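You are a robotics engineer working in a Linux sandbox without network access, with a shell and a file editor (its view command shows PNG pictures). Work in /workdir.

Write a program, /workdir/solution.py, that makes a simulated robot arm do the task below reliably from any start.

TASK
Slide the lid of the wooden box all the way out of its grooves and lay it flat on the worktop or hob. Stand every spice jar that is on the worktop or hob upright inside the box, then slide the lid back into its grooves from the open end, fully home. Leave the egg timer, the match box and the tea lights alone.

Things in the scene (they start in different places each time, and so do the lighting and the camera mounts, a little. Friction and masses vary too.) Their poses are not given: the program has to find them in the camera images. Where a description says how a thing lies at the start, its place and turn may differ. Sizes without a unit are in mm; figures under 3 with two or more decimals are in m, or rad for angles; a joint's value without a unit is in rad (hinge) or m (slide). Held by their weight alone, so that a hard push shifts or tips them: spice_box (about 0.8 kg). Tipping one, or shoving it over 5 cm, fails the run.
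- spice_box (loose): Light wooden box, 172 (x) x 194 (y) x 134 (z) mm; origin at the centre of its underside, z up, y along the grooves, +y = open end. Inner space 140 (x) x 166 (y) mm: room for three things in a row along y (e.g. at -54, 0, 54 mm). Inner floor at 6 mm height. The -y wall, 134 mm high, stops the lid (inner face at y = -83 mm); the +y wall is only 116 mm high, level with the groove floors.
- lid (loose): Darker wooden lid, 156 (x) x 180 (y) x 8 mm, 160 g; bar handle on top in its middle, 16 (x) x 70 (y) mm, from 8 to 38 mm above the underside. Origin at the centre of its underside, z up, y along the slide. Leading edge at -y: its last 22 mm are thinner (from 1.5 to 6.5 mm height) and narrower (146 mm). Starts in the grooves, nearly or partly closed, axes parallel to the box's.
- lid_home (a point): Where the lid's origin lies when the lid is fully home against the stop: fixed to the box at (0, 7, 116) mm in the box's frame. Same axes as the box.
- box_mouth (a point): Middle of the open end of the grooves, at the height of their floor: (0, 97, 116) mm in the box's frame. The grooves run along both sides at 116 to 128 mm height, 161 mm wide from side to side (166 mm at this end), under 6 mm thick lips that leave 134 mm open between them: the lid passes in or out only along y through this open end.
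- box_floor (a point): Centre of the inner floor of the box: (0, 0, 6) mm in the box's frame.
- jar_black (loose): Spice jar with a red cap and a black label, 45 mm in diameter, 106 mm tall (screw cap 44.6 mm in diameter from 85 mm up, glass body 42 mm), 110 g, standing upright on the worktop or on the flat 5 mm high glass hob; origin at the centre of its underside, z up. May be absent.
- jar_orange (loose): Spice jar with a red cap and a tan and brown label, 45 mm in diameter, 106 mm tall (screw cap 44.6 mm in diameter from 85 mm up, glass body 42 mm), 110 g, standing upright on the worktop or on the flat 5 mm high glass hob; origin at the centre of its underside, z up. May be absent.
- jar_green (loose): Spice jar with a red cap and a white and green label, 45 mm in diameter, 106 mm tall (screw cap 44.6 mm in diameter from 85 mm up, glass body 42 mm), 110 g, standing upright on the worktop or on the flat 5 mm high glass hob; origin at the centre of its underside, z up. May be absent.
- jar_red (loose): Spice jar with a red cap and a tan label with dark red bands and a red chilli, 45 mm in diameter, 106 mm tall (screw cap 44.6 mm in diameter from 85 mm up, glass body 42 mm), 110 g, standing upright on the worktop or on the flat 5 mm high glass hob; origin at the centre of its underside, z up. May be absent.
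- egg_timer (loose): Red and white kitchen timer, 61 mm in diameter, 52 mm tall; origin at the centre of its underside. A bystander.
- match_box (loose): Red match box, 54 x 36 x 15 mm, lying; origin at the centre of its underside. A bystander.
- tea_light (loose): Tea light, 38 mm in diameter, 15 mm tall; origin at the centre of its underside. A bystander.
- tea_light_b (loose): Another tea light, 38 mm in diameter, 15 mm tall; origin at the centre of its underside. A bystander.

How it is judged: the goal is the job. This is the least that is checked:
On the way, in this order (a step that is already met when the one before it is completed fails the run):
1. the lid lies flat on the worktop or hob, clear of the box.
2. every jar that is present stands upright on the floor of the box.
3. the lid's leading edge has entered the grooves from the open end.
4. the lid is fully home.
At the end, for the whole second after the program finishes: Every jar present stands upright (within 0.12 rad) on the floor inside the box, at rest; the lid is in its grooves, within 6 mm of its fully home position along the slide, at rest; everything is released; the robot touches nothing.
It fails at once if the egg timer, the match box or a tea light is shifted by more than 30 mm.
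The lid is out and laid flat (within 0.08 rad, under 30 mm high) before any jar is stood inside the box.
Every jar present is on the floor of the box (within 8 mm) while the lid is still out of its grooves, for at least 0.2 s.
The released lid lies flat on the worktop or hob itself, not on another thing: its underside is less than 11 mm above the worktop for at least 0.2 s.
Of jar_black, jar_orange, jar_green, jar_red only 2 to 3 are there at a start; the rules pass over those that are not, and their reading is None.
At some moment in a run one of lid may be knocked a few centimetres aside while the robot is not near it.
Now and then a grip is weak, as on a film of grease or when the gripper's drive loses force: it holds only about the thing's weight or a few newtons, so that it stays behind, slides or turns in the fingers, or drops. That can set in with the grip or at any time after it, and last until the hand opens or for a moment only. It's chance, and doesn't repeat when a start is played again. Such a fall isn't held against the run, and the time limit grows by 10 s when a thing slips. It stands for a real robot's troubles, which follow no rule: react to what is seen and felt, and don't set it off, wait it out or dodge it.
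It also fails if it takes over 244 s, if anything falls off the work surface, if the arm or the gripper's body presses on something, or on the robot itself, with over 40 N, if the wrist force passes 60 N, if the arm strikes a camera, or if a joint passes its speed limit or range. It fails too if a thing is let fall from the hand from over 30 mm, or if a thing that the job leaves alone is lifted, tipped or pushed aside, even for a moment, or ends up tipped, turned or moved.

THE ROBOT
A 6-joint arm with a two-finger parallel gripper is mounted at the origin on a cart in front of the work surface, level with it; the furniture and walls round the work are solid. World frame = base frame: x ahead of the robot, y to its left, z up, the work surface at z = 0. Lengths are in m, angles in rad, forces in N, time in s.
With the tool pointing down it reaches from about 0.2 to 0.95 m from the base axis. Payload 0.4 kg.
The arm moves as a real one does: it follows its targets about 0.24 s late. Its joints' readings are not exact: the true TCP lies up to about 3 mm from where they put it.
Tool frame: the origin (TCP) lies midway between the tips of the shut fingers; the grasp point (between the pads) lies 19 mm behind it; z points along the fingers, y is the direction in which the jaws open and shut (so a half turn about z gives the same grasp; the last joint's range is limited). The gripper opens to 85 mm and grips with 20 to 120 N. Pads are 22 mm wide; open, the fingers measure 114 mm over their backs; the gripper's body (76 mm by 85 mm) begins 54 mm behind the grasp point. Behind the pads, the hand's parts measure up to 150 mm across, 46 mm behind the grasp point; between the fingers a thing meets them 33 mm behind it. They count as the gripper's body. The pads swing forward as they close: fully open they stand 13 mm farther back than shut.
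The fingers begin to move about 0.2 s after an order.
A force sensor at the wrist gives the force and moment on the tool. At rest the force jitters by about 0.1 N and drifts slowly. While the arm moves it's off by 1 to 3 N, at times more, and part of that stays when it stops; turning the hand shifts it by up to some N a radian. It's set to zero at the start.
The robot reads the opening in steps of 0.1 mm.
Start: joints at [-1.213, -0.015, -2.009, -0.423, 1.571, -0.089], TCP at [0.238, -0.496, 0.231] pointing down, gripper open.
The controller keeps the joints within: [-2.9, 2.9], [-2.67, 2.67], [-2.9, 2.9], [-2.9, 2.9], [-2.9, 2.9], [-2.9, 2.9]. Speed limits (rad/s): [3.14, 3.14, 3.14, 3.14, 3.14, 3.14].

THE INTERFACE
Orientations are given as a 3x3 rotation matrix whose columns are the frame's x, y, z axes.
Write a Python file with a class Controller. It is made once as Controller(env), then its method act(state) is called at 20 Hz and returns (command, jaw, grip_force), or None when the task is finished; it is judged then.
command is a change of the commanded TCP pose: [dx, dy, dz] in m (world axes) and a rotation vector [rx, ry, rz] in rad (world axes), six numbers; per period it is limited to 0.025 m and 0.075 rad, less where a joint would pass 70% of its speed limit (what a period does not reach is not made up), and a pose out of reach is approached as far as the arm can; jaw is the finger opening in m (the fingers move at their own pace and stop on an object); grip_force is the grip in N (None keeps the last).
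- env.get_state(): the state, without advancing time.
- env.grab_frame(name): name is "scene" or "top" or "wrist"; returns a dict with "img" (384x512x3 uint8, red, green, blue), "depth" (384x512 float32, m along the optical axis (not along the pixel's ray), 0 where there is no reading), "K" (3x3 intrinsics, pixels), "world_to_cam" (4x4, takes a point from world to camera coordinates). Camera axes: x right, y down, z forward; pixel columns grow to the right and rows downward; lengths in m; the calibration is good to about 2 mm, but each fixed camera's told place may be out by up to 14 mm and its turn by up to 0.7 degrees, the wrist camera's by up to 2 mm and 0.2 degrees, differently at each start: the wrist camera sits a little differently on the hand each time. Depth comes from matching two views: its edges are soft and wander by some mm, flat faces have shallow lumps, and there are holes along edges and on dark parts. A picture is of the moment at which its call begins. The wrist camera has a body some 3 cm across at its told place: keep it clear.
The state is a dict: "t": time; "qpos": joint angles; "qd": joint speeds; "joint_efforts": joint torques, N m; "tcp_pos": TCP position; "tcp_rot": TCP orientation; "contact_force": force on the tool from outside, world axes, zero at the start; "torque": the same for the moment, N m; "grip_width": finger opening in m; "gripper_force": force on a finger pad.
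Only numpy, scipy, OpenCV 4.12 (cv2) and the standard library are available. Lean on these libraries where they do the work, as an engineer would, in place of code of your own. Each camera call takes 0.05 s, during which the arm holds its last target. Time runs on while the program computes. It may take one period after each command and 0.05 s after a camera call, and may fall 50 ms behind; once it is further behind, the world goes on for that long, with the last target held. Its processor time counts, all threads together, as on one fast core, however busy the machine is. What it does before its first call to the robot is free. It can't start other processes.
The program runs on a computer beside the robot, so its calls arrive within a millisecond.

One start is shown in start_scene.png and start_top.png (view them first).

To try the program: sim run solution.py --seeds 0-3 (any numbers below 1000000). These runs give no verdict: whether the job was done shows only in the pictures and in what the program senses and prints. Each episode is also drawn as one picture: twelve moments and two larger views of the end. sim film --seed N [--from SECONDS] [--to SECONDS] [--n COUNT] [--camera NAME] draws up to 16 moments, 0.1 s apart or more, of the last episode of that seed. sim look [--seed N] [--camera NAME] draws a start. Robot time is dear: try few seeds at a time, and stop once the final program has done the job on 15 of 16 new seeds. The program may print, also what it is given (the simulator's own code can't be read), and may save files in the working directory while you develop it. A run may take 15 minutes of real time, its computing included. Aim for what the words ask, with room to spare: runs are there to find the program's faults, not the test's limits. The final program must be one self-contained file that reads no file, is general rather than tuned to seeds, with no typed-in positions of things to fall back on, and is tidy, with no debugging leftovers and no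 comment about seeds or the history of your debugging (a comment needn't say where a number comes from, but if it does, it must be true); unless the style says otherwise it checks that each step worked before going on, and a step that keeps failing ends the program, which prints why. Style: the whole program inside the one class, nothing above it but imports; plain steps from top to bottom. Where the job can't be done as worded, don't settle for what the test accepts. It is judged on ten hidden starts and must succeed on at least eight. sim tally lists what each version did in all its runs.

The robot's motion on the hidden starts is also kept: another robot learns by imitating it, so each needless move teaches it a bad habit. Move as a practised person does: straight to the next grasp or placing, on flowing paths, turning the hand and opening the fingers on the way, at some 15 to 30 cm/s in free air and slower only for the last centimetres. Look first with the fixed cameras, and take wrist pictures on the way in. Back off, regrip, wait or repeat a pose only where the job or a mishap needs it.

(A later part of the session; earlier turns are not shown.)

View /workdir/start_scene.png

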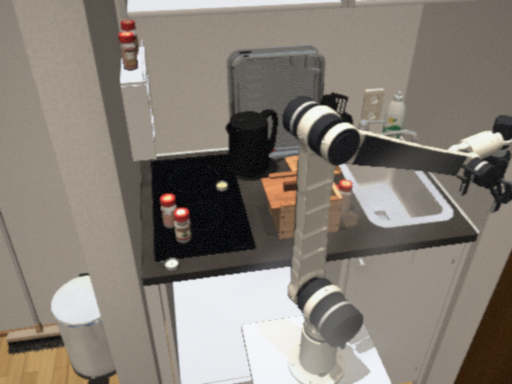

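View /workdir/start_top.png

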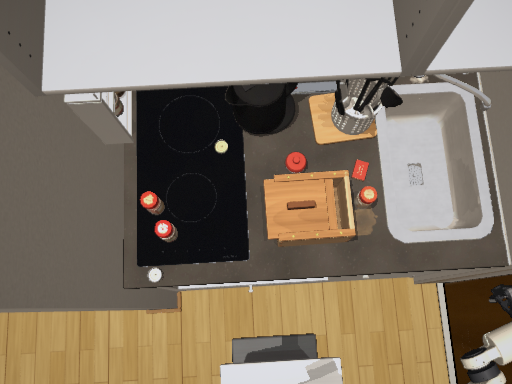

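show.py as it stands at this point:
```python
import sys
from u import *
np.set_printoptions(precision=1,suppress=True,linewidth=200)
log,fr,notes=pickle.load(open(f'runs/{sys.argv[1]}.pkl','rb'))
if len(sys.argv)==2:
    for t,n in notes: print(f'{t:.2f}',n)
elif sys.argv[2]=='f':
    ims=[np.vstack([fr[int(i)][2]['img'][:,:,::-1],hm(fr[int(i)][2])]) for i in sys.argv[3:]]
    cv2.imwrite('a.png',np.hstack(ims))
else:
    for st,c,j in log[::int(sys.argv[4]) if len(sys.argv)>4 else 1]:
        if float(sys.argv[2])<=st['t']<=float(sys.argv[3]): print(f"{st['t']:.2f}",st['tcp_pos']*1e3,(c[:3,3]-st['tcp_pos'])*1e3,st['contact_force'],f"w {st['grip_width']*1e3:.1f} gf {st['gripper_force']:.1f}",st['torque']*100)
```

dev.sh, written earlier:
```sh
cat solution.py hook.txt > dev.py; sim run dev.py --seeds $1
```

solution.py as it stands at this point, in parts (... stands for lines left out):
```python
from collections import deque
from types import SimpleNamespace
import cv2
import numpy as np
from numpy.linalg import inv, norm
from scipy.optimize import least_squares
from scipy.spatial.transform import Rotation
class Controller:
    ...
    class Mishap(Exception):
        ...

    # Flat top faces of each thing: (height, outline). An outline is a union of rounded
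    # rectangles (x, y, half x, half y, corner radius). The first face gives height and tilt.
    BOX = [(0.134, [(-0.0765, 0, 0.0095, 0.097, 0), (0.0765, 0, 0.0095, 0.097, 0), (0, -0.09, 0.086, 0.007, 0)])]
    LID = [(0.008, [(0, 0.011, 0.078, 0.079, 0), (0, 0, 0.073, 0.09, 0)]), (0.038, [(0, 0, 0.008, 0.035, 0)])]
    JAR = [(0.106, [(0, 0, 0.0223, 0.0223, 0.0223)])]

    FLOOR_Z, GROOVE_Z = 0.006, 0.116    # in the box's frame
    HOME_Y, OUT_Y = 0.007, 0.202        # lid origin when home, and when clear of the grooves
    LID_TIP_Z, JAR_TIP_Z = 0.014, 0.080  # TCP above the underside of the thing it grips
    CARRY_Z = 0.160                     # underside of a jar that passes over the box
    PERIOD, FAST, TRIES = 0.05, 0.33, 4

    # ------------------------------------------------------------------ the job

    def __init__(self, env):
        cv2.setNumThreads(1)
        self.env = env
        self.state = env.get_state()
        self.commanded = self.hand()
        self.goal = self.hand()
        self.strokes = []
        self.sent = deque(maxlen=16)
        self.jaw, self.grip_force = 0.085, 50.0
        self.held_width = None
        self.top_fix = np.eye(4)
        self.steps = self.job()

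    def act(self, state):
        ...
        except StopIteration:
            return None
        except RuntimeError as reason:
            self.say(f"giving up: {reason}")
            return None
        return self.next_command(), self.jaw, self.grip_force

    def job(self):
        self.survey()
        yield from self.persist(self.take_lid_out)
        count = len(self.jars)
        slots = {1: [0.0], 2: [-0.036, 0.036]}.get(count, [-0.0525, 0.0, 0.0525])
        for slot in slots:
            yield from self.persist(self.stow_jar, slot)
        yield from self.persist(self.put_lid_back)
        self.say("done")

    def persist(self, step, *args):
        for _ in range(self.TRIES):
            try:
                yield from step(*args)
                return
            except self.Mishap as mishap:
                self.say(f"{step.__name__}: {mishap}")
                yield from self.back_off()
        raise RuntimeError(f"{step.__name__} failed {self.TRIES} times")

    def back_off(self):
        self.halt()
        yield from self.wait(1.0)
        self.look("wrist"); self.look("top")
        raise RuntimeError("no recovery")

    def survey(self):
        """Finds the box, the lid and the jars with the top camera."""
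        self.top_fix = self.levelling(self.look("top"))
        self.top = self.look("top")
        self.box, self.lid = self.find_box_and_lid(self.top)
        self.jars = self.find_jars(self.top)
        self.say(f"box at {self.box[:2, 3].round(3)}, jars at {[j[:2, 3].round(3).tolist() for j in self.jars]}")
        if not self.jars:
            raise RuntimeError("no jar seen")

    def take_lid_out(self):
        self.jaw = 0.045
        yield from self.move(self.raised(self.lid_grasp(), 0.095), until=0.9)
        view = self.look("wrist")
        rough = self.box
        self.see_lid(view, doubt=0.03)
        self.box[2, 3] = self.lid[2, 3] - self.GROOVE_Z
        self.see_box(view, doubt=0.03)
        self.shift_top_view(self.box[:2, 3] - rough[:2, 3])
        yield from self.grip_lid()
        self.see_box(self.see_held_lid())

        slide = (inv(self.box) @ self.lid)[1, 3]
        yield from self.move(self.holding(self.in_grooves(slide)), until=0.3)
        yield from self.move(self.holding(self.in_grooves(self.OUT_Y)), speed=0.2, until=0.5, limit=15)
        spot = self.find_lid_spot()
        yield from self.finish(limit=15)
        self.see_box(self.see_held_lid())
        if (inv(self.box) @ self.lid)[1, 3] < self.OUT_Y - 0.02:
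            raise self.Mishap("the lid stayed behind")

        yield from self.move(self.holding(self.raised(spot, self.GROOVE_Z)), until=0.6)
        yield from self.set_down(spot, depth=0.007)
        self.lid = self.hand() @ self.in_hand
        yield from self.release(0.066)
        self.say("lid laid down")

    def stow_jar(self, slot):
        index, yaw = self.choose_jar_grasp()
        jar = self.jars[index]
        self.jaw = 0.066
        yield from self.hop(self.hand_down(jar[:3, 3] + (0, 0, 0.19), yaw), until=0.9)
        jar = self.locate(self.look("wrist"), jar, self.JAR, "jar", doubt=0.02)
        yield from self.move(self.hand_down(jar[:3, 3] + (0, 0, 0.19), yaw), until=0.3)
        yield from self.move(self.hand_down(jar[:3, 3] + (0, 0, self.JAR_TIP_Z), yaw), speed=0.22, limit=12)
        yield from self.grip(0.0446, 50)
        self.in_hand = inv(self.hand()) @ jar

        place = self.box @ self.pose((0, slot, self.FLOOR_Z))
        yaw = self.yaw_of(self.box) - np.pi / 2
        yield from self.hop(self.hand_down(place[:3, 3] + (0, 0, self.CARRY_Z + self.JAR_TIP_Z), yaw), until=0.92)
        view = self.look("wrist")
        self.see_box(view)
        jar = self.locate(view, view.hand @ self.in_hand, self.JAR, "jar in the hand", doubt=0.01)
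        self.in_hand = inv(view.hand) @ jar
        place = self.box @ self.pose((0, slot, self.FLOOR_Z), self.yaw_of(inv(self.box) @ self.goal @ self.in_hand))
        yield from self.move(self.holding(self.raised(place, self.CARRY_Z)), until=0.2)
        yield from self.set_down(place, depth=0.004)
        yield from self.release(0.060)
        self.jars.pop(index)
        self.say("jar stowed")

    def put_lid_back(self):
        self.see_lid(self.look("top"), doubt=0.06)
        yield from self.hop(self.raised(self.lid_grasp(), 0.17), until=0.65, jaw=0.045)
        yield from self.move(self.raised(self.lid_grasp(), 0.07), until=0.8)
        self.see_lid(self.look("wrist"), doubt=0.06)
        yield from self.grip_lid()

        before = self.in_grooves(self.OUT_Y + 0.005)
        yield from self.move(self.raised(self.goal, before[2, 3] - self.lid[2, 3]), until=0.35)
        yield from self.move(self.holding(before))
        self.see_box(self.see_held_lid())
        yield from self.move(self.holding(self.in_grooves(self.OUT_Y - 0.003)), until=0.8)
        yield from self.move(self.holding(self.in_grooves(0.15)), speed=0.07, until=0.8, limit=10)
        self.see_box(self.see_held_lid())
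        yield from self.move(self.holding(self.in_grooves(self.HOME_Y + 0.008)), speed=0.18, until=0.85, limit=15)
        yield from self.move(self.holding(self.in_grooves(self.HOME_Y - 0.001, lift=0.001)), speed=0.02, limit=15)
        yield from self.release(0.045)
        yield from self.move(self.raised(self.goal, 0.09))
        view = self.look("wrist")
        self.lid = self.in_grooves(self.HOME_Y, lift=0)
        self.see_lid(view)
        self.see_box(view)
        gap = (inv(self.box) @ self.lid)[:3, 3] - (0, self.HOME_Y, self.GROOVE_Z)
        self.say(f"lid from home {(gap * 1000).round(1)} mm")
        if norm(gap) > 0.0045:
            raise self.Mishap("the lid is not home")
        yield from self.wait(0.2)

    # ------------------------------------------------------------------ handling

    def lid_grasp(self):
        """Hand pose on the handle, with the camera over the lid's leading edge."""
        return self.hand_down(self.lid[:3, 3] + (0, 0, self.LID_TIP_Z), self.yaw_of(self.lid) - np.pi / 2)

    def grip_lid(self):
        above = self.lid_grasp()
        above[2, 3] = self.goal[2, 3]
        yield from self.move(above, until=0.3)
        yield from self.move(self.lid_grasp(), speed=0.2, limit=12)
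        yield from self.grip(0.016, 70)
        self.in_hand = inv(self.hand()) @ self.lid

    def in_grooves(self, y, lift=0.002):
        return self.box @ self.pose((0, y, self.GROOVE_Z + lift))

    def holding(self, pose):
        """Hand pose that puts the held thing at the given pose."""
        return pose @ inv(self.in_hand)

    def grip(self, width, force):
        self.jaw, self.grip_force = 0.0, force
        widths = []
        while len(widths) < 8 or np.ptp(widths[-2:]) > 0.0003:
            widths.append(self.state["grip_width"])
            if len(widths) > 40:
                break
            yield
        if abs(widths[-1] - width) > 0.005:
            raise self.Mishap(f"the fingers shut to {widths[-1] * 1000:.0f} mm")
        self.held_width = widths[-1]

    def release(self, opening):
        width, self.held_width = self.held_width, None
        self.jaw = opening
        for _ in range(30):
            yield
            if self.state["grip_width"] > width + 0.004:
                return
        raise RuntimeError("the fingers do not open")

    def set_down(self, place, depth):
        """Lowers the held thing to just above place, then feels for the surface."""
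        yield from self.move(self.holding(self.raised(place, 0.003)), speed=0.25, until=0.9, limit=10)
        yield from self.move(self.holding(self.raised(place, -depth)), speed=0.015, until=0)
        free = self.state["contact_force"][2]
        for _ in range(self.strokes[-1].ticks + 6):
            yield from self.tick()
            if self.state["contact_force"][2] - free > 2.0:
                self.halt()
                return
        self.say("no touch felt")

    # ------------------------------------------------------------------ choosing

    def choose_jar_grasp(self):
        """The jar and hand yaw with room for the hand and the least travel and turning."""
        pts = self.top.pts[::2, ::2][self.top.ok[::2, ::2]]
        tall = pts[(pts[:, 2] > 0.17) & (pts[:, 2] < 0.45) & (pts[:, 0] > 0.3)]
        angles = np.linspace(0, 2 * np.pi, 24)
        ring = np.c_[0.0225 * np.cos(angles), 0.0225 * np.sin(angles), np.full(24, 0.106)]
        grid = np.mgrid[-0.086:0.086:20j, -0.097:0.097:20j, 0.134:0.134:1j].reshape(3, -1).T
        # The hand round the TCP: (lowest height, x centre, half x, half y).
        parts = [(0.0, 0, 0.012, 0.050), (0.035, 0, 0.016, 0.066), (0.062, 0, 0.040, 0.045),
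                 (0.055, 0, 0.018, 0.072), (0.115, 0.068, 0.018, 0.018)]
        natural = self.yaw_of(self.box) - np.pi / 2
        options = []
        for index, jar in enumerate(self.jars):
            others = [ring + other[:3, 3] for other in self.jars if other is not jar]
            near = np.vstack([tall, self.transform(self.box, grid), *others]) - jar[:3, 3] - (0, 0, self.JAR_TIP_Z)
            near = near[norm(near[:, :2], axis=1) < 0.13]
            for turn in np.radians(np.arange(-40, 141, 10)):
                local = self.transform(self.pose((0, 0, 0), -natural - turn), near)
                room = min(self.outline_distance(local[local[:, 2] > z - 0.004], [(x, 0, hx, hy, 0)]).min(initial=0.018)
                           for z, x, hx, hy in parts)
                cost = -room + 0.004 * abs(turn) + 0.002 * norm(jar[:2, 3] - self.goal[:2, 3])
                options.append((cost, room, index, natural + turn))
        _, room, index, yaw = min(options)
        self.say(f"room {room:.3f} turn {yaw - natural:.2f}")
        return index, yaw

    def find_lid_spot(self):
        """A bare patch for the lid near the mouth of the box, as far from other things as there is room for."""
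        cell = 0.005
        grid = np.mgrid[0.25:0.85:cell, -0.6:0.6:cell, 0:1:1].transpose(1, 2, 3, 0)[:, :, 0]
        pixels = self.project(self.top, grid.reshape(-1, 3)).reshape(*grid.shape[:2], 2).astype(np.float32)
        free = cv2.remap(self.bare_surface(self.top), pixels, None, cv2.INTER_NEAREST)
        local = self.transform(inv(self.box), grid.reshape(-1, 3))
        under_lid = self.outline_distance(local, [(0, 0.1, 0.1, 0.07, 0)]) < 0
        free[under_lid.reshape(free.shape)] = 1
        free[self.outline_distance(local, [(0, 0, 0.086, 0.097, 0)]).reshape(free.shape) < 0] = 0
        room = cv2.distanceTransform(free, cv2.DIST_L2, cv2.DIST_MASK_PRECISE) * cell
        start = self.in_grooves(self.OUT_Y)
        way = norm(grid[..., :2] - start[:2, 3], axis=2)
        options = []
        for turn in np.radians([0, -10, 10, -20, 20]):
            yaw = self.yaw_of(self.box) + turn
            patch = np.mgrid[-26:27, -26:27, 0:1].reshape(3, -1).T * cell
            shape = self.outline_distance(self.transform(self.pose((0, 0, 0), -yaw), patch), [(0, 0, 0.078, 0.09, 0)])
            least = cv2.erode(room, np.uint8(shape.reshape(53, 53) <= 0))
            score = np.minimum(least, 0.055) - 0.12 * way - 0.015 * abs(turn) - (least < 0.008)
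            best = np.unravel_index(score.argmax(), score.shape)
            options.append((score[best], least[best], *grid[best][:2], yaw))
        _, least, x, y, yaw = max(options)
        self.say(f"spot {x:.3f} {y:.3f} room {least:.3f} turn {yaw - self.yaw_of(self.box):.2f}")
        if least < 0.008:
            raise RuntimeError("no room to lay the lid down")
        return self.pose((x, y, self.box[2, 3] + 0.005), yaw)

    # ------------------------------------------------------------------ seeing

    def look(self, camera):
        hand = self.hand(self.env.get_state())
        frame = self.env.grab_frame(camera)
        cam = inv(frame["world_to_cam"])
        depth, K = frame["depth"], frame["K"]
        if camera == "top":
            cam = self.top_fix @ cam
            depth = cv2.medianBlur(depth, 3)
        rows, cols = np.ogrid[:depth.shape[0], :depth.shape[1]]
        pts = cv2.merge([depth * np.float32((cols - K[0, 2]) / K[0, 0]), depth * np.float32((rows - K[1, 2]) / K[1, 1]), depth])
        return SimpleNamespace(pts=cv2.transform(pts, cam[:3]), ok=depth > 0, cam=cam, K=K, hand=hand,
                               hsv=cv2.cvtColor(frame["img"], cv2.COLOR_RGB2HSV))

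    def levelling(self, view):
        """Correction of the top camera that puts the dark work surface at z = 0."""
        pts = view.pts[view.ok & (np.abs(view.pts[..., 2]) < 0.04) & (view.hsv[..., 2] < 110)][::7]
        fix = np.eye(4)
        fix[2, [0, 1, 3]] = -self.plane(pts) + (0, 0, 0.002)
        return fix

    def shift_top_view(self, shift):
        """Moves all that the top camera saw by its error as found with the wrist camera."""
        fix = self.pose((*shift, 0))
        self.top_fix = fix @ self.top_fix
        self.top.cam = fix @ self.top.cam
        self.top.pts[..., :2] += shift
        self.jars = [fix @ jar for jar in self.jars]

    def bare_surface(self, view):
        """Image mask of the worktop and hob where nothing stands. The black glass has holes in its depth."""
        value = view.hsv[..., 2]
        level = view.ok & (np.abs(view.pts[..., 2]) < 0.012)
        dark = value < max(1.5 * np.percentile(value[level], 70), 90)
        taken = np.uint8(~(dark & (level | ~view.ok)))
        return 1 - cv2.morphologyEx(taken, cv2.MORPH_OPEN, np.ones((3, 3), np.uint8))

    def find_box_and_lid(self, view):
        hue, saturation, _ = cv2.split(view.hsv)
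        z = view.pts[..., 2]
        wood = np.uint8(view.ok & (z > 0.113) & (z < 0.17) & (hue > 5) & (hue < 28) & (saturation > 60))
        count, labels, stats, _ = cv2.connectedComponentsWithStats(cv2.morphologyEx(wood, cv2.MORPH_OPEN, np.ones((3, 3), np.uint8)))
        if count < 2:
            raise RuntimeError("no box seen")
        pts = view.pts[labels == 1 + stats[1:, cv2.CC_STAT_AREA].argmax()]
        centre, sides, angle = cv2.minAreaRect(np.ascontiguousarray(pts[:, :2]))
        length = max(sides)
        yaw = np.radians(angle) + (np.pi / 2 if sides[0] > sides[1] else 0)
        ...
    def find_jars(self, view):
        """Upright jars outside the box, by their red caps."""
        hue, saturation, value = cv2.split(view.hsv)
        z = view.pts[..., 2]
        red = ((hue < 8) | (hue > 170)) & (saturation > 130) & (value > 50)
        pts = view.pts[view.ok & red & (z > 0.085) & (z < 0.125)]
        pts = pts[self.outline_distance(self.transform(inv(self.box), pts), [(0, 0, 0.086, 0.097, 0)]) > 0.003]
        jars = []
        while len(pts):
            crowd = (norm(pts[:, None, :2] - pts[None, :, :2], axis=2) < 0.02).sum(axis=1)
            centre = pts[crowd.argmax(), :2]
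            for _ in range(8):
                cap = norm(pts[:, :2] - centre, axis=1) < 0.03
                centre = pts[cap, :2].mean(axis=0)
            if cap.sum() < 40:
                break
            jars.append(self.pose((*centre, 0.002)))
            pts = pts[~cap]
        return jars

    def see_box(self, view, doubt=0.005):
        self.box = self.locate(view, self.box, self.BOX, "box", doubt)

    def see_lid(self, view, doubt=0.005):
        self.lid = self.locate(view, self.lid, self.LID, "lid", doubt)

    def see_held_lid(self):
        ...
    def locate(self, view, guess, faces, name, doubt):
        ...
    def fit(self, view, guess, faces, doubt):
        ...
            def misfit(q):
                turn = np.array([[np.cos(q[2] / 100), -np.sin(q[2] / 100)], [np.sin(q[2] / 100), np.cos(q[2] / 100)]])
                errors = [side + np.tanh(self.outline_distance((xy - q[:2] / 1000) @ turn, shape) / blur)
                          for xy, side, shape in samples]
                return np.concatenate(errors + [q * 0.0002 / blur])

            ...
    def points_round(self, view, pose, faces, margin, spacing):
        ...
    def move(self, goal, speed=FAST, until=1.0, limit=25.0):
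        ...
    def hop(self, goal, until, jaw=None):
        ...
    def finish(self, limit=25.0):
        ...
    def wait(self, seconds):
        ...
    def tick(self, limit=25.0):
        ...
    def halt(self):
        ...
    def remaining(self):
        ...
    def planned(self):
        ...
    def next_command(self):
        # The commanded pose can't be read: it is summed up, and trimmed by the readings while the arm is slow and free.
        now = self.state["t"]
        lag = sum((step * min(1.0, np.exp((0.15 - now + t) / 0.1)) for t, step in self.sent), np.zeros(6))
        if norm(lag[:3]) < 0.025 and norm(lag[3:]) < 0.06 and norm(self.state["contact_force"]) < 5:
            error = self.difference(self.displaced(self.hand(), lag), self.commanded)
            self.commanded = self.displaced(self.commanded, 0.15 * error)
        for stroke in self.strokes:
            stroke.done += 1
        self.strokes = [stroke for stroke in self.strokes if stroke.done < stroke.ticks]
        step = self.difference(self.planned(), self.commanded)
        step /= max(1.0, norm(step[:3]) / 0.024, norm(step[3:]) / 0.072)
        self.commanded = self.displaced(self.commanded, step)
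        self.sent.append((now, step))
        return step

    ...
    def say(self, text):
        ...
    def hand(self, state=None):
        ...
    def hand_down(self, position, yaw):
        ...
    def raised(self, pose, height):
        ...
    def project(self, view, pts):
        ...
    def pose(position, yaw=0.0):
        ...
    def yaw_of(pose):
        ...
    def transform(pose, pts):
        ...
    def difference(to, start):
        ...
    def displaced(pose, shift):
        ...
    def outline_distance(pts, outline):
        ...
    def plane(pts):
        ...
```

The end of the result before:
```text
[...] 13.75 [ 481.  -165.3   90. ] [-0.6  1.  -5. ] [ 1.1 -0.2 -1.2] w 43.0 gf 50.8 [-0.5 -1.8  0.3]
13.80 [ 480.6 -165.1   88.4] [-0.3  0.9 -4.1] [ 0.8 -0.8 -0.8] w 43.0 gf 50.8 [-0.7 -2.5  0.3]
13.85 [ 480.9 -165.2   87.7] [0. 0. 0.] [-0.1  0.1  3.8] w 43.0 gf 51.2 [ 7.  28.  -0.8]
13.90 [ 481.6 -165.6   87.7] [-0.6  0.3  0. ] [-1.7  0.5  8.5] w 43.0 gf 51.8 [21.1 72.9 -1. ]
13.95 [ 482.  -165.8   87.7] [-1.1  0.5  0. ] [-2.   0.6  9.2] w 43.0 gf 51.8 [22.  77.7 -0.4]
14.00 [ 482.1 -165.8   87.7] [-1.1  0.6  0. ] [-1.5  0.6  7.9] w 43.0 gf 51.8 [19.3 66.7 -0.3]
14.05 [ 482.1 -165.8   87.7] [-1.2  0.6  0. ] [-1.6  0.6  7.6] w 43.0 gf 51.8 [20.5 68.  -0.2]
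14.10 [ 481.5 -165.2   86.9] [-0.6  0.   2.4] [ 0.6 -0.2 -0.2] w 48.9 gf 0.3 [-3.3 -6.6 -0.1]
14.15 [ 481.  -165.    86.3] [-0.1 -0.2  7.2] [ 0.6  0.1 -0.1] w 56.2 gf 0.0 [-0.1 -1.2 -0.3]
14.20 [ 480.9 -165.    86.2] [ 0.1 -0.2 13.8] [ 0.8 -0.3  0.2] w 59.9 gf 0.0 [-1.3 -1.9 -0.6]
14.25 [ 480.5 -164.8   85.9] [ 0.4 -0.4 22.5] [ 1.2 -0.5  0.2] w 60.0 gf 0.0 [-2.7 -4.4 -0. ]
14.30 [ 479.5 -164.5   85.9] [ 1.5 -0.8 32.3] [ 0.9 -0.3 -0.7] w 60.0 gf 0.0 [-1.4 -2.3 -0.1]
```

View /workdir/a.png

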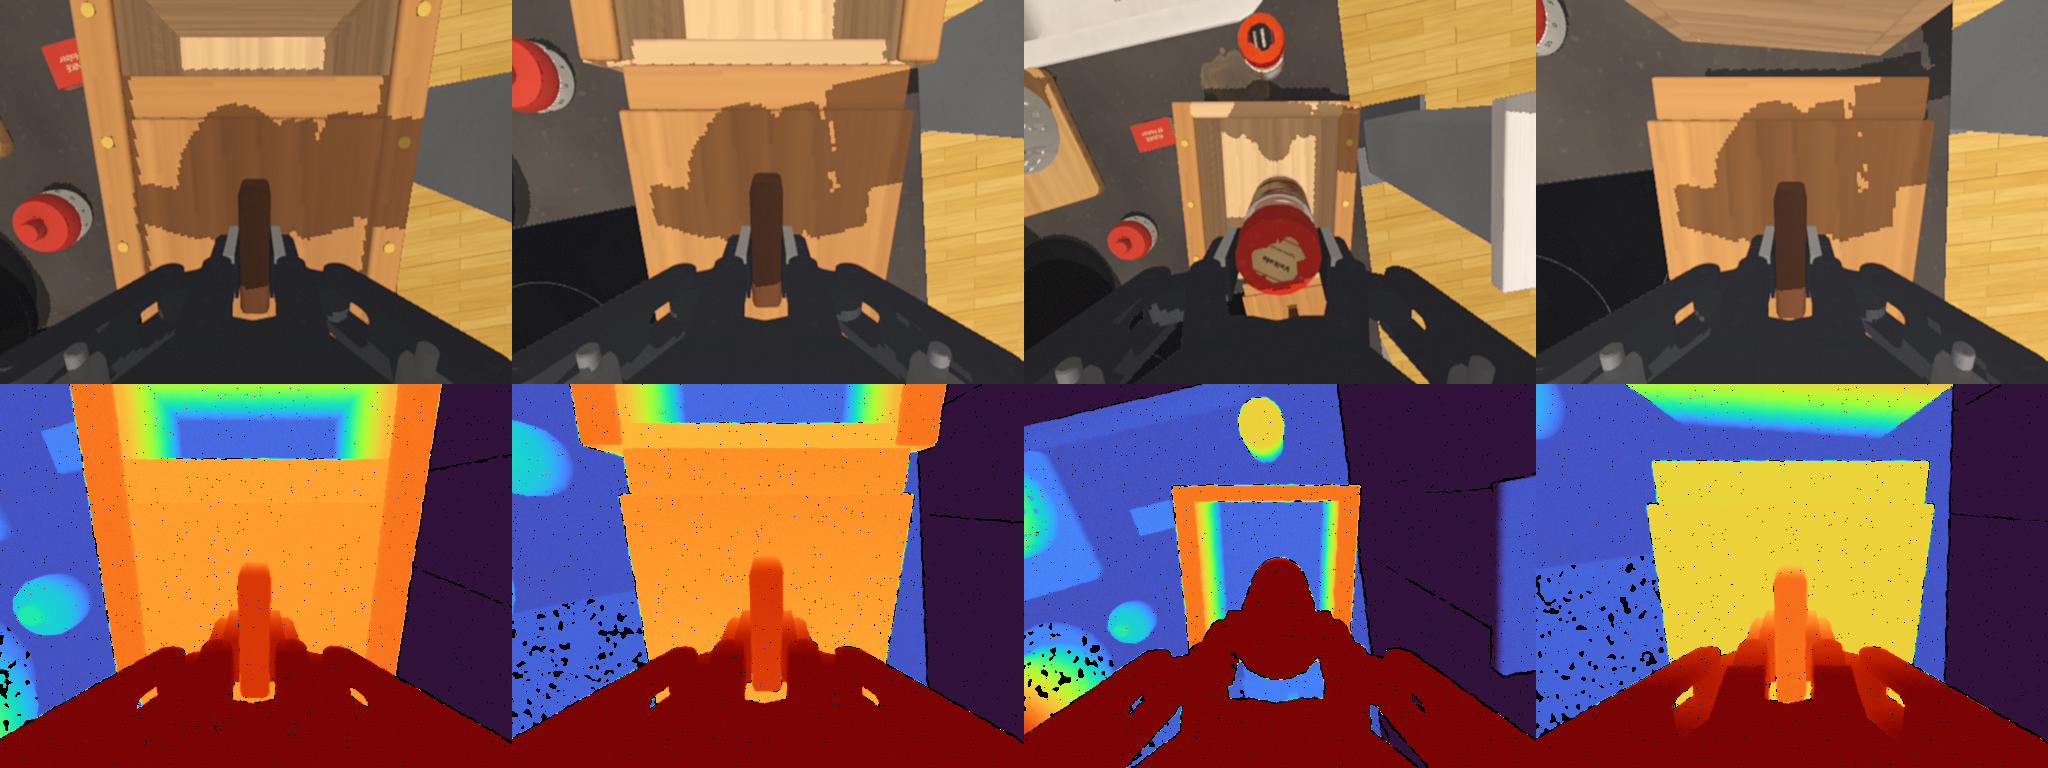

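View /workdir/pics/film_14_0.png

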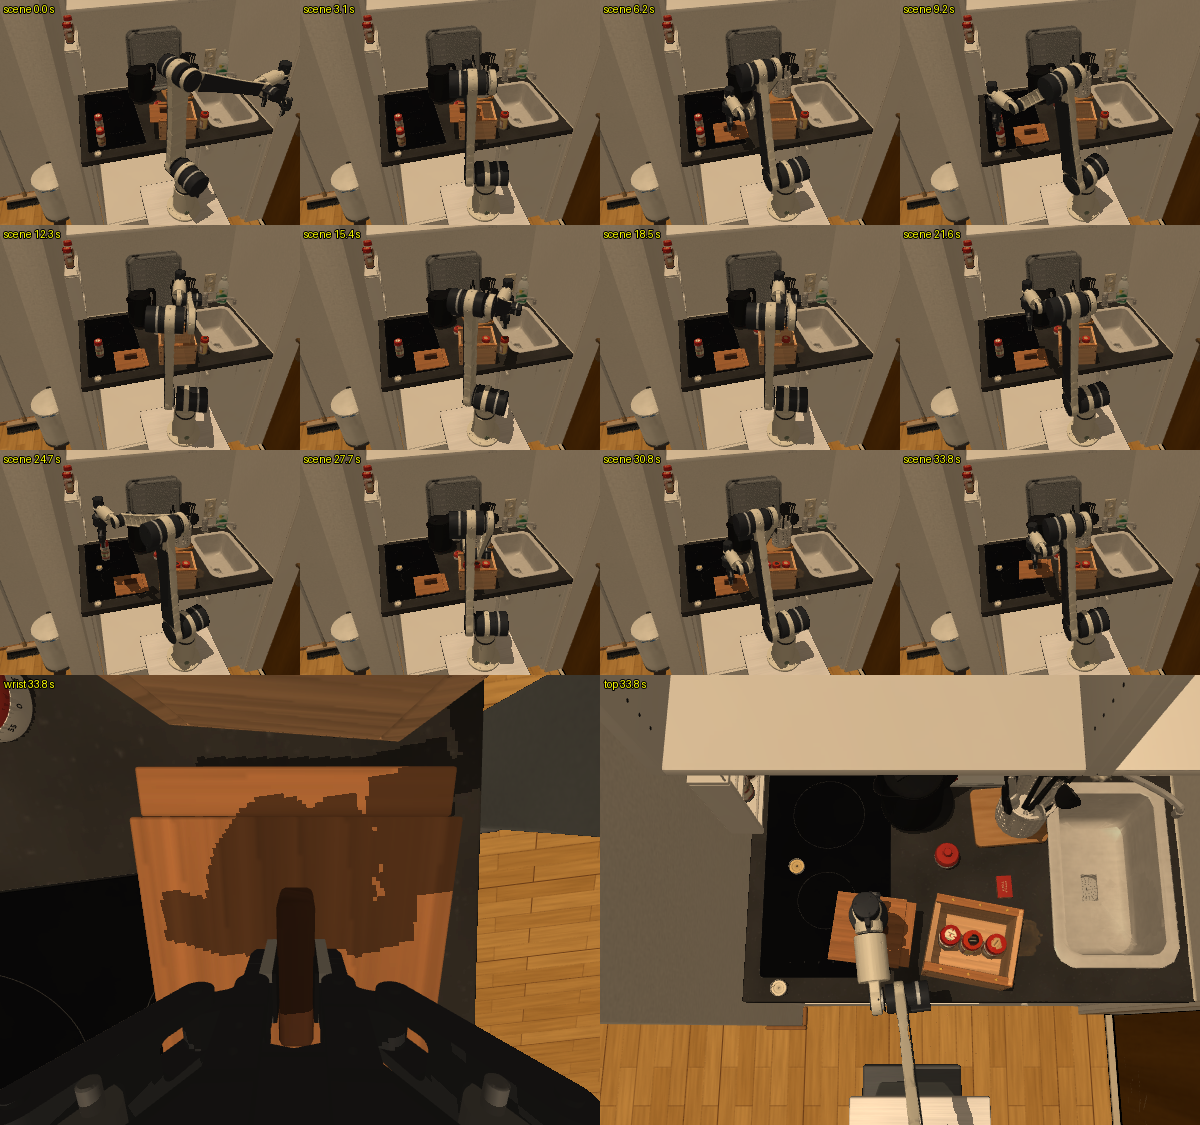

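```bash
cd /workdir; python3 - <<'E'
s=open('solution.py').read()
a=s.index("    def job(self):"); b=s.index("    # ------------------------------------------------------------------ choosing")
s=s[:a]+'''    def job(self):
        self.survey()
        yield from self.persist(self.take_lid_out, self.recover_lid)
        while self.jars:
            yield from self.persist(self.stow_jar, self.recover_jar)
        self.see_lid_from_top()
        yield from self.persist(self.put_lid_back, self.recover_lid)
        self.say("done")

    def persist(self, step, recover):
        for attempt in range(self.TRIES):
            try:
                if attempt:
                    yield from recover()
                yield from step()
                return
            except self.Mishap as mishap:
                self.say(f"{step.__name__}: {mishap}")
                self.halt()
        raise RuntimeError(f"{step.__name__} failed {self.TRIES} times")

    def survey(self):
        """Finds the box, the lid and the jars with the top camera."""
        self.top_fix = self.levelling(self.look("top"))
        self.top = self.look("top")
        self.box, self.lid = self.find_box_and_lid(self.top)
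        self.jars = [jar for jar in self.find_jars(self.top) if not self.in_box(jar)]
        self.say(f"box at {self.box[:2, 3].round(3)}, jars at {[j[:2, 3].round(3).tolist() for j in self.jars]}")
        if not self.jars:
            raise RuntimeError("no jar seen")
        self.slots = [-0.036, 0.036] if len(self.jars) < 3 else [-0.0525, 0.0, 0.0525]

    def take_lid_out(self):
        if self.lid_laid():
            return
        self.jaw = 0.045
        yield from self.move(self.lid_grasp(0.095), until=0.9)
        view = self.look("wrist")
        self.see_lid(view, doubt=0.04)
        if self.spot is None:
            rough = self.box.copy()
            self.box[2, 3] = self.lid[2, 3] - self.GROOVE_Z
            self.see_box(view, doubt=0.03)
            self.shift_top_view(self.box[:2, 3] - rough[:2, 3])
            self.spot = self.find_lid_spot()
        yield from self.grip_lid(0.095)

        if self.lid_engaged():
            self.see_held_lid()
            yield from self.move(self.holding(self.in_grooves(self.lid_slide())), until=0.3)
            yield from self.draw_lid_out()
        else:
            yield from self.move(self.raised(self.goal, self.GROOVE_Z - self.lid[2, 3]), until=0.7)
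        yield from self.lay_lid_down()
        yield from self.rise(self.CLEAR_Z)
        self.see_lid(self.look("wrist"), doubt=0.03)
        if not self.lid_laid():
            raise self.Mishap("the lid does not lie flat and clear of the box")
        self.say("lid laid down")

    def stow_jar(self):
        if not self.jars:
            return
        if not self.held_width:
            yield from self.pick_jar()
        slot = self.pose((0, self.free_slot(), self.FLOOR_Z))
        over = self.hand_down((self.box @ slot)[:3, 3] + (0, 0, self.CARRY_Z + self.JAR_TIP_Z), self.yaw_of(self.box) - np.pi / 2)
        yield from self.rise(over[2, 3])
        yield from self.move(over, until=0.95)
        view = self.look("wrist")
        self.see_box(view)
        jar = self.locate(view, view.hand @ self.in_hand, self.JAR, "jar in the hand", doubt=0.01)
        self.in_hand = inv(view.hand) @ jar

        place = self.pose((self.box @ slot)[:3, 3], self.yaw_of(self.goal @ self.in_hand))
        yield from self.move(self.holding(self.raised(place, self.CARRY_Z)), until=0.3)
        yield from self.set_down(place, depth=0.004)
        yield from self.release(0.058)
        yield from self.rise(self.CLEAR_Z)
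        jar = self.locate(self.look("wrist"), place, self.JAR, "jar in the box", doubt=0.01)
        if not self.in_box(jar) or abs(jar[2, 3] - place[2, 3]) > 0.005:
            raise self.Mishap("the jar does not stand on the floor of the box")
        self.stowed.append(jar)
        self.jars.pop(0)
        self.say("jar stowed")

    def put_lid_back(self):
        self.jaw = 0.045
        if not self.held_width:
            hover = 0.07 if self.lid[2, 3] < 0.03 else 0.095
            above = self.lid_grasp(hover)
            yield from self.move(self.raised(above, max(0.0, self.CLEAR_Z - above[2, 3])), until=0.65)
            yield from self.move(above, until=0.8)
            self.see_lid(self.look("wrist"), doubt=0.06)
            yield from self.grip_lid(hover)

        if not self.lid_engaged():
            yield from self.rise(self.holding(self.in_grooves(self.OUT_Y))[2, 3], until=0.45)
            self.see_held_lid()
            yield from self.move(self.holding(self.in_grooves(self.OUT_Y)))
            yield from self.arrive(0.004)
            self.see_box(self.see_held_lid())
            yield from self.move(self.holding(self.in_grooves(self.lid_slide())), until=0.5)
            yield from self.move(self.holding(self.in_grooves(0.135)), speed=0.08, until=0.85, limit=9)
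            self.see_box(self.see_held_lid())
            if not self.lid_engaged():
                raise self.Mishap("the lid missed the grooves")
        else:
            self.see_held_lid()
            yield from self.move(self.holding(self.in_grooves(self.lid_slide())), until=0.6)

        yield from self.move(self.holding(self.in_grooves(self.HOME_Y + 0.006)), speed=0.18, until=0.85, limit=15)
        yield from self.move(self.holding(self.in_grooves(self.HOME_Y - 0.0005, lift=0.001)), speed=0.02, limit=15)
        yield from self.arrive(0.002)
        yield from self.release(0.045)
        yield from self.move(self.raised(self.goal, 0.085))
        yield from self.arrive(0.005)
        view = self.look("wrist")
        self.see_box(view, doubt=0.01)
        self.lid = self.in_grooves(self.HOME_Y, lift=0)
        self.see_lid(view, doubt=0.04)
        gap = (inv(self.box) @ self.lid)[:3, 3] - (0, self.HOME_Y, self.GROOVE_Z)
        self.say(f"lid from home: {(gap * 1000).round(1)} mm")
        if not self.lid_engaged() or gap[1] > 0.003:
            raise self.Mishap("the lid is not home")

    # ------------------------------------------------------------------ recovering

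    def recover_lid(self):
        """Lets go of the lid where it is safe to, and finds the lid and the box again."""
        if self.held_width:
            self.see_held_lid()
            if self.lid_engaged() and self.lid_slide() < 0.13:
                yield from self.release(0.045)
            else:
                yield from self.draw_lid_out()
                yield from self.lay_lid_down()
        view = yield from self.overview(self.goal[:2, 3])
        self.see_box(view, doubt=0.03)
        self.lid = self.find_lid(view)

    def recover_jar(self):
        """Finds all jars again, unless the hand still has its jar."""
        if self.held_width:
            return
        count = len(self.jars) + len(self.stowed)
        view = yield from self.overview(self.goal[:2, 3])
        found = self.find_jars(view)
        found += [jar for jar in self.find_jars(self.look("top")) if not self.near(jar, found, 0.035)]
        found += [jar for jar in self.stowed + self.jars[1:] if not self.near(jar, found, 0.035)]
        self.stowed = [jar for jar in found if self.in_box(jar)]
        self.jars = [jar for jar in found if not self.in_box(jar)]
        if len(found) < count:
            raise RuntimeError("a jar fell over")

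    def overview(self, place):
        """Opens the hand, lifts it well clear and takes a wrist picture from over place."""
        self.jaw = max(self.jaw, 0.058)
        yield from self.wait(0.3)
        yield from self.rise(0.28, until=0.8)
        self.jaw = 0.085
        yield from self.move(self.hand_down((*place, 0.28), self.yaw_of(self.box) - np.pi / 2))
        yield from self.arrive(0.005)
        return self.look("wrist")

    # ------------------------------------------------------------------ handling

    def lid_grasp(self, back=0.0):
        """Hand pose on the handle, or back from it, with the camera over the lid's leading edge."""
        lid = self.lid if self.lid[2, 2] < np.cos(0.03) else self.pose(self.lid[:3, 3], self.yaw_of(self.lid))
        return lid @ self.hand_down((0, 0, self.LID_TIP_Z + back), -np.pi / 2)

    def grip_lid(self, hover):
        above = self.lid_grasp(hover)
        yield from self.move(above, until=0.3 if norm(self.strokes[-1].shift[:3] if False else above[:3, 3] - self.goal[:3, 3]) < 0.025 else 0.7)
        yield from self.move(self.lid_grasp(), speed=0.2, limit=12)
        yield from self.grip(0.016, 70)
        self.in_hand = inv(self.hand()) @ self.lid

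    def draw_lid_out(self):
        """Draws the held lid along the grooves until it is seen to be clear of them."""
        for _ in range(3):
            yield from self.move(self.holding(self.in_grooves(self.OUT_Y + 0.005)), speed=0.2, limit=15)
            meant = self.in_hand
            self.see_held_lid()
            if norm(self.in_hand[:3, 3] - meant[:3, 3]) < 0.004 and (meant[:3, 2] @ self.in_hand[:3, 2]) > np.cos(0.05):
                return
            if (inv(self.box) @ self.goal @ self.in_hand)[1, 3] > self.OUT_Y - 0.005:
                return
        raise self.Mishap("the lid keeps staying behind")

    def lay_lid_down(self):
        yield from self.move(self.holding(self.raised(self.spot, self.GROOVE_Z)), until=0.6)
        yield from self.set_down(self.spot, depth=0.007)
        self.lid = self.spot
        yield from self.release(0.066)

    def pick_jar(self):
        """Grips the handiest jar by its cap, and puts it first in the list."""
        index, yaw = self.choose_jar_grasp()
        self.jars.insert(0, self.jars.pop(index))
        self.jaw = 0.066
        yield from self.move(self.hand_down((*self.jars[0][:2, 3], self.CLEAR_Z), yaw), until=0.9)
        jar = self.jars[0] = self.locate(self.look("wrist"), self.jars[0], self.JAR, "jar", doubt=0.02)
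        yield from self.move(self.hand_down((*jar[:2, 3], self.CLEAR_Z), yaw), until=0.3)
        yield from self.move(self.hand_down(jar[:3, 3] + (0, 0, self.JAR_TIP_Z), yaw), speed=0.22, limit=12)
        yield from self.grip(0.044, 50)
        self.in_hand = inv(self.hand()) @ jar

    def in_grooves(self, y, lift=0.002):
        return self.box @ self.pose((0, y, self.GROOVE_Z + lift))

    def holding(self, pose):
        """Hand pose that puts the held thing at the given pose."""
        return pose @ inv(self.in_hand)

    def grip(self, width, force):
        yield from self.arrive(0.012)
        self.jaw, self.grip_force = 0.0, force
        widths = []
        while len(widths) < 8 or (abs(widths[-1] - widths[-2]) > 0.0003 and len(widths) < 40):
            yield
            widths.append(self.state["grip_width"])
        if abs(widths[-1] - width) > 0.005:
            raise self.Mishap(f"the fingers shut to {widths[-1] * 1000:.0f} mm")
        self.held_width = widths[-1]

    def release(self, opening):
        width, self.held_width = self.held_width, None
        self.jaw = opening
        for _ in range(30):
            yield
            if self.state["grip_width"] > width + 0.004:
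                return
        raise RuntimeError("the fingers do not open")

    def set_down(self, place, depth):
        """Lowers the held thing to just above place, then feels for the surface down to depth below it."""
        yield from self.move(self.holding(self.raised(place, 0.003)), speed=0.25, limit=10)
        yield from self.move(self.holding(self.raised(place, -depth)), speed=0.018, until=0)
        for _ in range(self.strokes[-1].ticks + 6):
            yield from self.tick()
            if self.state["contact_force"][2] - self.free_force[2] > 2.5:
                self.halt()
                self.goal = self.raised(self.goal, 0.001)
                return

    # ------------------------------------------------------------------ checking

    def lid_slide(self):
        return (inv(self.box) @ self.lid)[1, 3]

    def lid_engaged(self):
        x, y, z, _ = inv(self.box) @ self.lid @ (0, -0.09, 0.004, 1)
        return abs(x) < 0.015 and y < 0.095 and self.GROOVE_Z - 0.002 < z < self.GROOVE_Z + 0.014

    def lid_laid(self):
        edge = np.mgrid[-0.078:0.078:9j, -0.09:0.09:9j, 0:0:1j].reshape(3, -1).T
        edge = self.transform(inv(self.box) @ self.lid, edge)
        return (edge[:, 2].mean() < 0.009 and self.lid[2, 2] > np.cos(0.05)
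                and self.outline_distance(edge, self.BOX_FOOT).min() > 0.006)

    def in_box(self, jar):
        return self.outline_distance((inv(self.box) @ jar)[None, :3, 3], self.BOX_FOOT)[0] < 0

    @staticmethod
    def near(jar, others, distance):
        return any(norm(jar[:2, 3] - other[:2, 3]) < distance for other in others)

'''+s[b:]
s=s.replace("0.3 if norm(self.strokes[-1].shift[:3] if False else above[:3, 3] - self.goal[:3, 3]) < 0.025 else 0.7","0.3 if norm(above[:3, 3] - self.goal[:3, 3]) < 0.025 else 0.7")
s=s.replace('''    def find_lid_spot(self):''','''    def free_slot(self):
        """Place along the box for the next jar: the first free one of the row, or else the roomiest."""
        for y in self.slots:
            if not self.near(self.box @ self.pose((0, y, 0)), self.stowed, 0.049):
                return y
        row = np.linspace(-0.056, 0.056, 29)
        taken = np.array([(inv(self.box) @ jar)[:2, 3] for jar in self.stowed])
        room = np.hypot(taken[:, 0], row[:, None] - taken[:, 1]).min(axis=1)
        if room.max() < 0.047:
            raise RuntimeError("no room left in the box")
        return row[room.argmax()]

    def find_lid_spot(self):''')
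s=s.replace("local, [(0, 0, 0.086, 0.097, 0)])","local, self.BOX_FOOT)")
s=s.replace('''        pts = pts[self.outline_distance(self.transform(inv(self.box), pts), [(0, 0, 0.086, 0.097, 0)]) > 0.003]
''','''        stride = max(1, round(0.002 * view.K[0, 0] / (view.cam[2, 3] - 0.106))) ** 2
        pts = pts[::stride]
''').replace("Upright jars outside the box, by","Upright jars, by")
s=s.replace('''    def see_box(self''','''    def find_lid(self, view):
        """The lid wherever it has come to rest, in the grooves or out of them."""
        local = self.transform(inv(self.box), view.pts[view.ok][::5])
        hue, saturation, _ = view.hsv[view.ok][::5].T
        outside = self.outline_distance(local, self.BOX_FOOT) > 0.006
        level = (np.abs(local[:, 0]) < 0.06) & (np.abs(local[:, 2] - 0.124) < 0.004)
        pts = local[(hue > 5) & (hue < 25) & (saturation > 90) & (local[:, 2] > 0.004) & (local[:, 2] < 0.2) & (outside | level)]
        centre = (inv(self.box) @ self.lid)[:3, 3]
        for reach in (0.2, 0.15, 0.13, 0.13):
            board = pts[norm(pts[:, :2] - centre[:2], axis=1) < reach]
            if len(board) < 100:
                raise self.Mishap("the lid is not in sight")
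            centre = board.mean(axis=0)
        slope_x, slope_y, rise = self.plane(board)
        normal = np.array([-slope_x, -slope_y, 1])
        guess = self.pose((*centre[:2], centre[:2] @ (slope_x, slope_y) + rise))
        guess[:3, :3] = Rotation.align_vectors([normal / norm(normal)], [(0, 0, 1)])[0].as_matrix()
        fits = [self.fit(view, self.box @ guess @ self.pose((0, 0, -0.008), turn), self.LID, 0.06) for turn in (0, -0.6, 0.6)]
        return self.locate(view, max(fits, key=lambda fit: fit[1])[0], self.LID, "lid", doubt=0.01)

    def see_lid_from_top(self):
        """Follows the laid lid, which may have been knocked aside."""
        lid, score = self.fit(self.look("top"), self.lid, self.LID, doubt=0.06)
        if score > 0.6:
            self.lid = self.pose((*lid[:2, 3], self.lid[2, 3]), self.yaw_of(lid))

    def see_box(self''')
s=s.replace("[q * 0.0002 / blur]","[q * 0.02 / doubt * (0.0015 / blur) ** 1.5]")
a=s.index("    def hop("); b=s.index("    def wait(")
s=s[:a]+'''    def rise(self, height, until=0.65):
        if height > self.goal[2, 3] + 0.002:
            yield from self.move(self.raised(self.goal, height - self.goal[2, 3]), until=until)

    def arrive(self, distance):
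        """Lets the arm, which follows late, come to within distance of its goal."""
        for _ in range(14):
            if norm(self.state["tcp_pos"] - self.goal[:3, 3]) < distance:
                return
            yield from self.tick()

'''+s[b:]
s=s.replace("norm(lag[:3]) < 0.025 and norm(lag[3:]) < 0.06","norm(lag[:3]) < 0.07 and norm(lag[3:]) < 0.1").replace("0.15 * error","0.2 * error")
s=s.replace('''        self.top_fix = np.eye(4)
''','''        self.top_fix = np.eye(4)
        self.spot = None
        self.stowed = []
''')
s=s.replace('''    PERIOD, FAST''','''    CLEAR_Z = 0.190                     # TCP of the empty hand that passes over the box
    PERIOD, FAST''').replace("0.05, 0.33, 4","0.05, 0.33, 5")
s=s.replace('''
    FLOOR_Z, GROOVE''','''    BOX_FOOT = [(0, 0, 0.086, 0.097, 0)]

    FLOOR_Z, GROOVE''')
open('solution.py','w').write(s)
E
bash dev.sh 1-3; python3 show.py 1
```

```text
seed 1: ran (36.55 s)
  peaks (forces smoothed over 0.04 s; joint_speed as a share of its limit): {'wrist_N': 13.37, 'joint_speed': 0.28}
  printed:
      0.00 s  box at [ 0.532 -0.067], jars at [[0.566, -0.252], [0.494, 0.289], [0.466, -0.254]]
      2.35 s  spot 0.500 0.135 room 0.035 turn 0.00
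      7.70 s  lid laid down
      7.70 s  room 0.018 turn 0.00
     14.75 s  jar stowed
     14.75 s  room 0.018 turn 0.00
     20.95 s  jar stowed
     20.95 s  room 0.018 turn 0.00
     27.40 s  jar stowed
     35.20 s  lid from home: [ 1.6 -1.9  0.1] mm
     35.20 s  done
    saved 3
seed 2: ran (30.75 s)
  peaks (forces smoothed over 0.04 s; joint_speed as a share of its limit): {'wrist_N': 14.14, 'joint_speed': 0.34}
  printed:
      0.00 s  box at [ 0.508 -0.103], jars at [[0.595, 0.333], [0.423, -0.273]]
      2.30 s  spot 0.505 0.140 room 0.055 turn 0.00
      7.65 s  lid laid down
      7.65 s  room 0.018 turn 0.00
     15.10 s  jar stowed
     15.10 s  room 0.018 turn 0.00
     21.35 s  jar stowed
     29.40 s  lid from home: [ 0.9 -2.3 -0.1] mm
     29.40 s  done
    saved 2
seed 3: ran (31.1 s)
  peaks (forces smoothed over 0.04 s; joint_speed as a share of its limit): {'wrist_N': 13.34, 'joint_speed': 0.31}
  printed:
      0.00 s  box at [ 0.487 -0.128], jars at [[0.442, -0.283], [0.476, 0.322]]
      2.05 s  spot 0.490 0.140 room 0.055 turn 0.00
      7.50 s  lid laid down
      7.50 s  room 0.018 turn 0.00
     14.95 s  jar stowed
     14.95 s  room 0.018 turn 0.00
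     21.15 s  jar stowed
     29.75 s  lid from home: [ 2.4 -2.1 -0. ] mm
     29.75 s  done
    saved 1
seed 1 drawn, picture: /workdir/pics/film_17_1.png
seed 2 drawn, picture: /workdir/pics/film_17_2.png
seed 3 drawn, picture: /workdir/pics/film_17_3.png
3 run
0.00   fit#1 box [487.0, -128.4, -0.6, 0.0, 0.0, -0.8] moved [-1.2, 2.8, -0.6, 0.0, 0.0, -0.9] 0.87
0.00   fit#1 lid [488.2, -95.3, 116.5, -0.0, 0.1, -1.0] moved [0.1, -0.9, 0.5, -0.0, 0.1, -1.1] 0.82
0.00 box at [ 0.487 -0.128], jars at [[0.442, -0.283], [0.476, 0.322]]
2.05   fit#2 lid [484.3, -83.4, 114.7, 0.1, 0.2, 0.3] moved [-3.3, 11.9, -0.7, 0.1, 0.2, 1.0] 0.99 inbox [-3.3, 44.9, 115.3, 0.1, 0.2, 1.0]
2.05   fit#2 box [484.2, -116.3, -1.4, 0.0, 0.0, 0.2] moved [-2.9, 12.0, -0.1, 0.0, 0.0, 1.0] 0.98
2.05 spot 0.490 0.140 room 0.055 turn 0.00
3.60   fit#3 lid [483.8, -83.5, 115.0, 0.1, 0.2, 0.2] moved [-0.5, -0.1, 0.4, 0.0, 0.1, -0.1] 0.99 inbox [-0.3, 32.8, 116.4, 0.1, 0.2, -0.1]
5.10   fit#4 lid [481.5, 76.9, 116.1, 0.2, -0.1, 0.4] moved [-0.1, -0.0, -0.1, -0.0, -0.2, 0.0] 0.98 inbox [-1.8, 193.2, 117.5, 0.2, -0.1, 0.2]
7.50   fit#5 lid [490.2, 139.0, 3.9, -0.1, 0.2, 0.2] moved [0.2, -1.0, 0.3, -0.1, 0.2, -0.0] 0.99 inbox [7.1, 255.2, 5.3, -0.1, 0.2, -0.0]
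7.50 lid laid down
7.50 room 0.018 turn 0.00
8.45   fit#6 jar [475.6, 336.1, 4.2, 0.0, 0.0, -0.0] moved [2.4, 2.2, 2.2, 0.0, 0.0, -0.0] 0.98 inbox [-6.6, 452.4, 5.6, 0.0, 0.0, -0.3]
12.70   fit#7 box [484.2, -116.4, -1.3, 0.0, 0.0, 0.2] moved [0.0, -0.2, 0.1, 0.0, 0.0, -0.0] 0.98
12.70   fit#7 jar [479.7, -121.1, 165.2, -0.1, 0.3, -0.1] moved [-0.6, 0.6, 0.7, -0.0, 0.0, 0.0] 0.96 inbox [-4.5, -4.6, 166.5, -0.1, 0.3, -0.3]
14.95   fit#8 jar [486.8, -153.0, 5.6, 0.0, 0.0, -0.0] moved [2.5, -0.5, 0.9, 0.0, 0.0, -0.0] 0.98 inbox [2.5, -36.5, 6.9, 0.0, 0.0, -0.2]
14.95 jar stowed
14.95 room 0.018 turn 0.00
15.75   fit#9 jar [441.7, -272.7, -1.0, 0.0, 0.0, -0.0] moved [2.6, -2.1, -3.0, 0.0, 0.0, -0.0] 0.96 inbox [-43.1, -156.1, 0.4, 0.0, 0.0, -0.2]
18.85   fit#10 box [484.2, -116.2, -1.4, 0.0, 0.0, 0.2] moved [0.0, 0.2, -0.0, 0.0, 0.0, 0.0] 0.98
18.85   fit#10 jar [477.0, -120.0, 170.0, 0.2, -0.1, 0.2] moved [-0.4, -0.1, 0.5, -0.0, 0.0, -0.0] 0.95 inbox [-7.2, -3.8, 171.4, 0.2, -0.1, -0.1]
21.15   fit#11 jar [487.0, -81.2, 5.3, 0.0, 0.0, 0.0] moved [2.9, -1.0, 0.7, 0.0, 0.0, 0.0] 0.98 inbox [2.9, 35.0, 6.7, 0.0, 0.0, -0.2]
21.15 jar stowed
21.15   fit#12 lid [490.1, 138.2, 3.7, 0.3, 0.7, -0.2] moved [-0.1, -0.8, -0.1, 0.4, 0.5, -0.5] 0.85 inbox [6.8, 254.4, 5.1, 0.3, 0.7, -0.4]
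22.55   fit#13 lid [490.1, 139.0, 3.7, -0.1, 0.2, 0.2] moved [0.0, 0.8, -0.2, -0.1, 0.2, 0.4] 0.99 inbox [6.8, 255.2, 5.1, -0.1, 0.2, -0.0]
24.25   fit#14 lid [486.7, 137.7, 13.9, -0.2, 0.6, -0.0] moved [-0.2, 0.3, 0.4, -0.0, -0.2, 0.0] 0.99 inbox [3.5, 253.9, 15.3, -0.2, 0.6, -0.3]
25.30   fit#15 lid [484.4, 86.3, 120.3, 0.2, -0.2, 0.1] moved [-0.2, 0.1, 0.1, 0.1, -0.0, -0.0] 0.98 inbox [1.0, 202.5, 121.6, 0.2, -0.2, -0.1]
25.30   fit#15 box [486.4, -116.9, -1.0, 0.0, 0.0, 0.2] moved [2.2, -0.7, 0.4, 0.0, 0.0, -0.1] 0.99
26.65   fit#16 lid [486.5, 30.0, 117.5, -0.4, -0.0, -0.1] moved [0.1, -0.1, -0.0, -0.0, 0.0, 0.0] 0.98 inbox [0.5, 146.9, 118.5, -0.4, -0.0, -0.2]
26.65   fit#16 box [485.9, -117.7, -1.0, 0.0, 0.0, 0.1] moved [-0.5, -0.8, 0.0, 0.0, 0.0, -0.0] 0.99
29.75   fit#17 box [484.2, -118.9, -1.3, 0.0, 0.0, 0.2] moved [-1.7, -1.2, -0.3, 0.0, 0.0, 0.0] 0.98
29.75   fit#17 lid [486.5, -114.0, 114.7, 0.1, 0.2, -0.1] moved [2.4, -2.1, -0.0, 0.1, 0.2, -0.3] 0.99 inbox [2.4, 4.9, 116.0, 0.1, 0.2, -0.3]
29.75 lid from home: [ 2.4 -2.1 -0. ] mm
29.75 done
```

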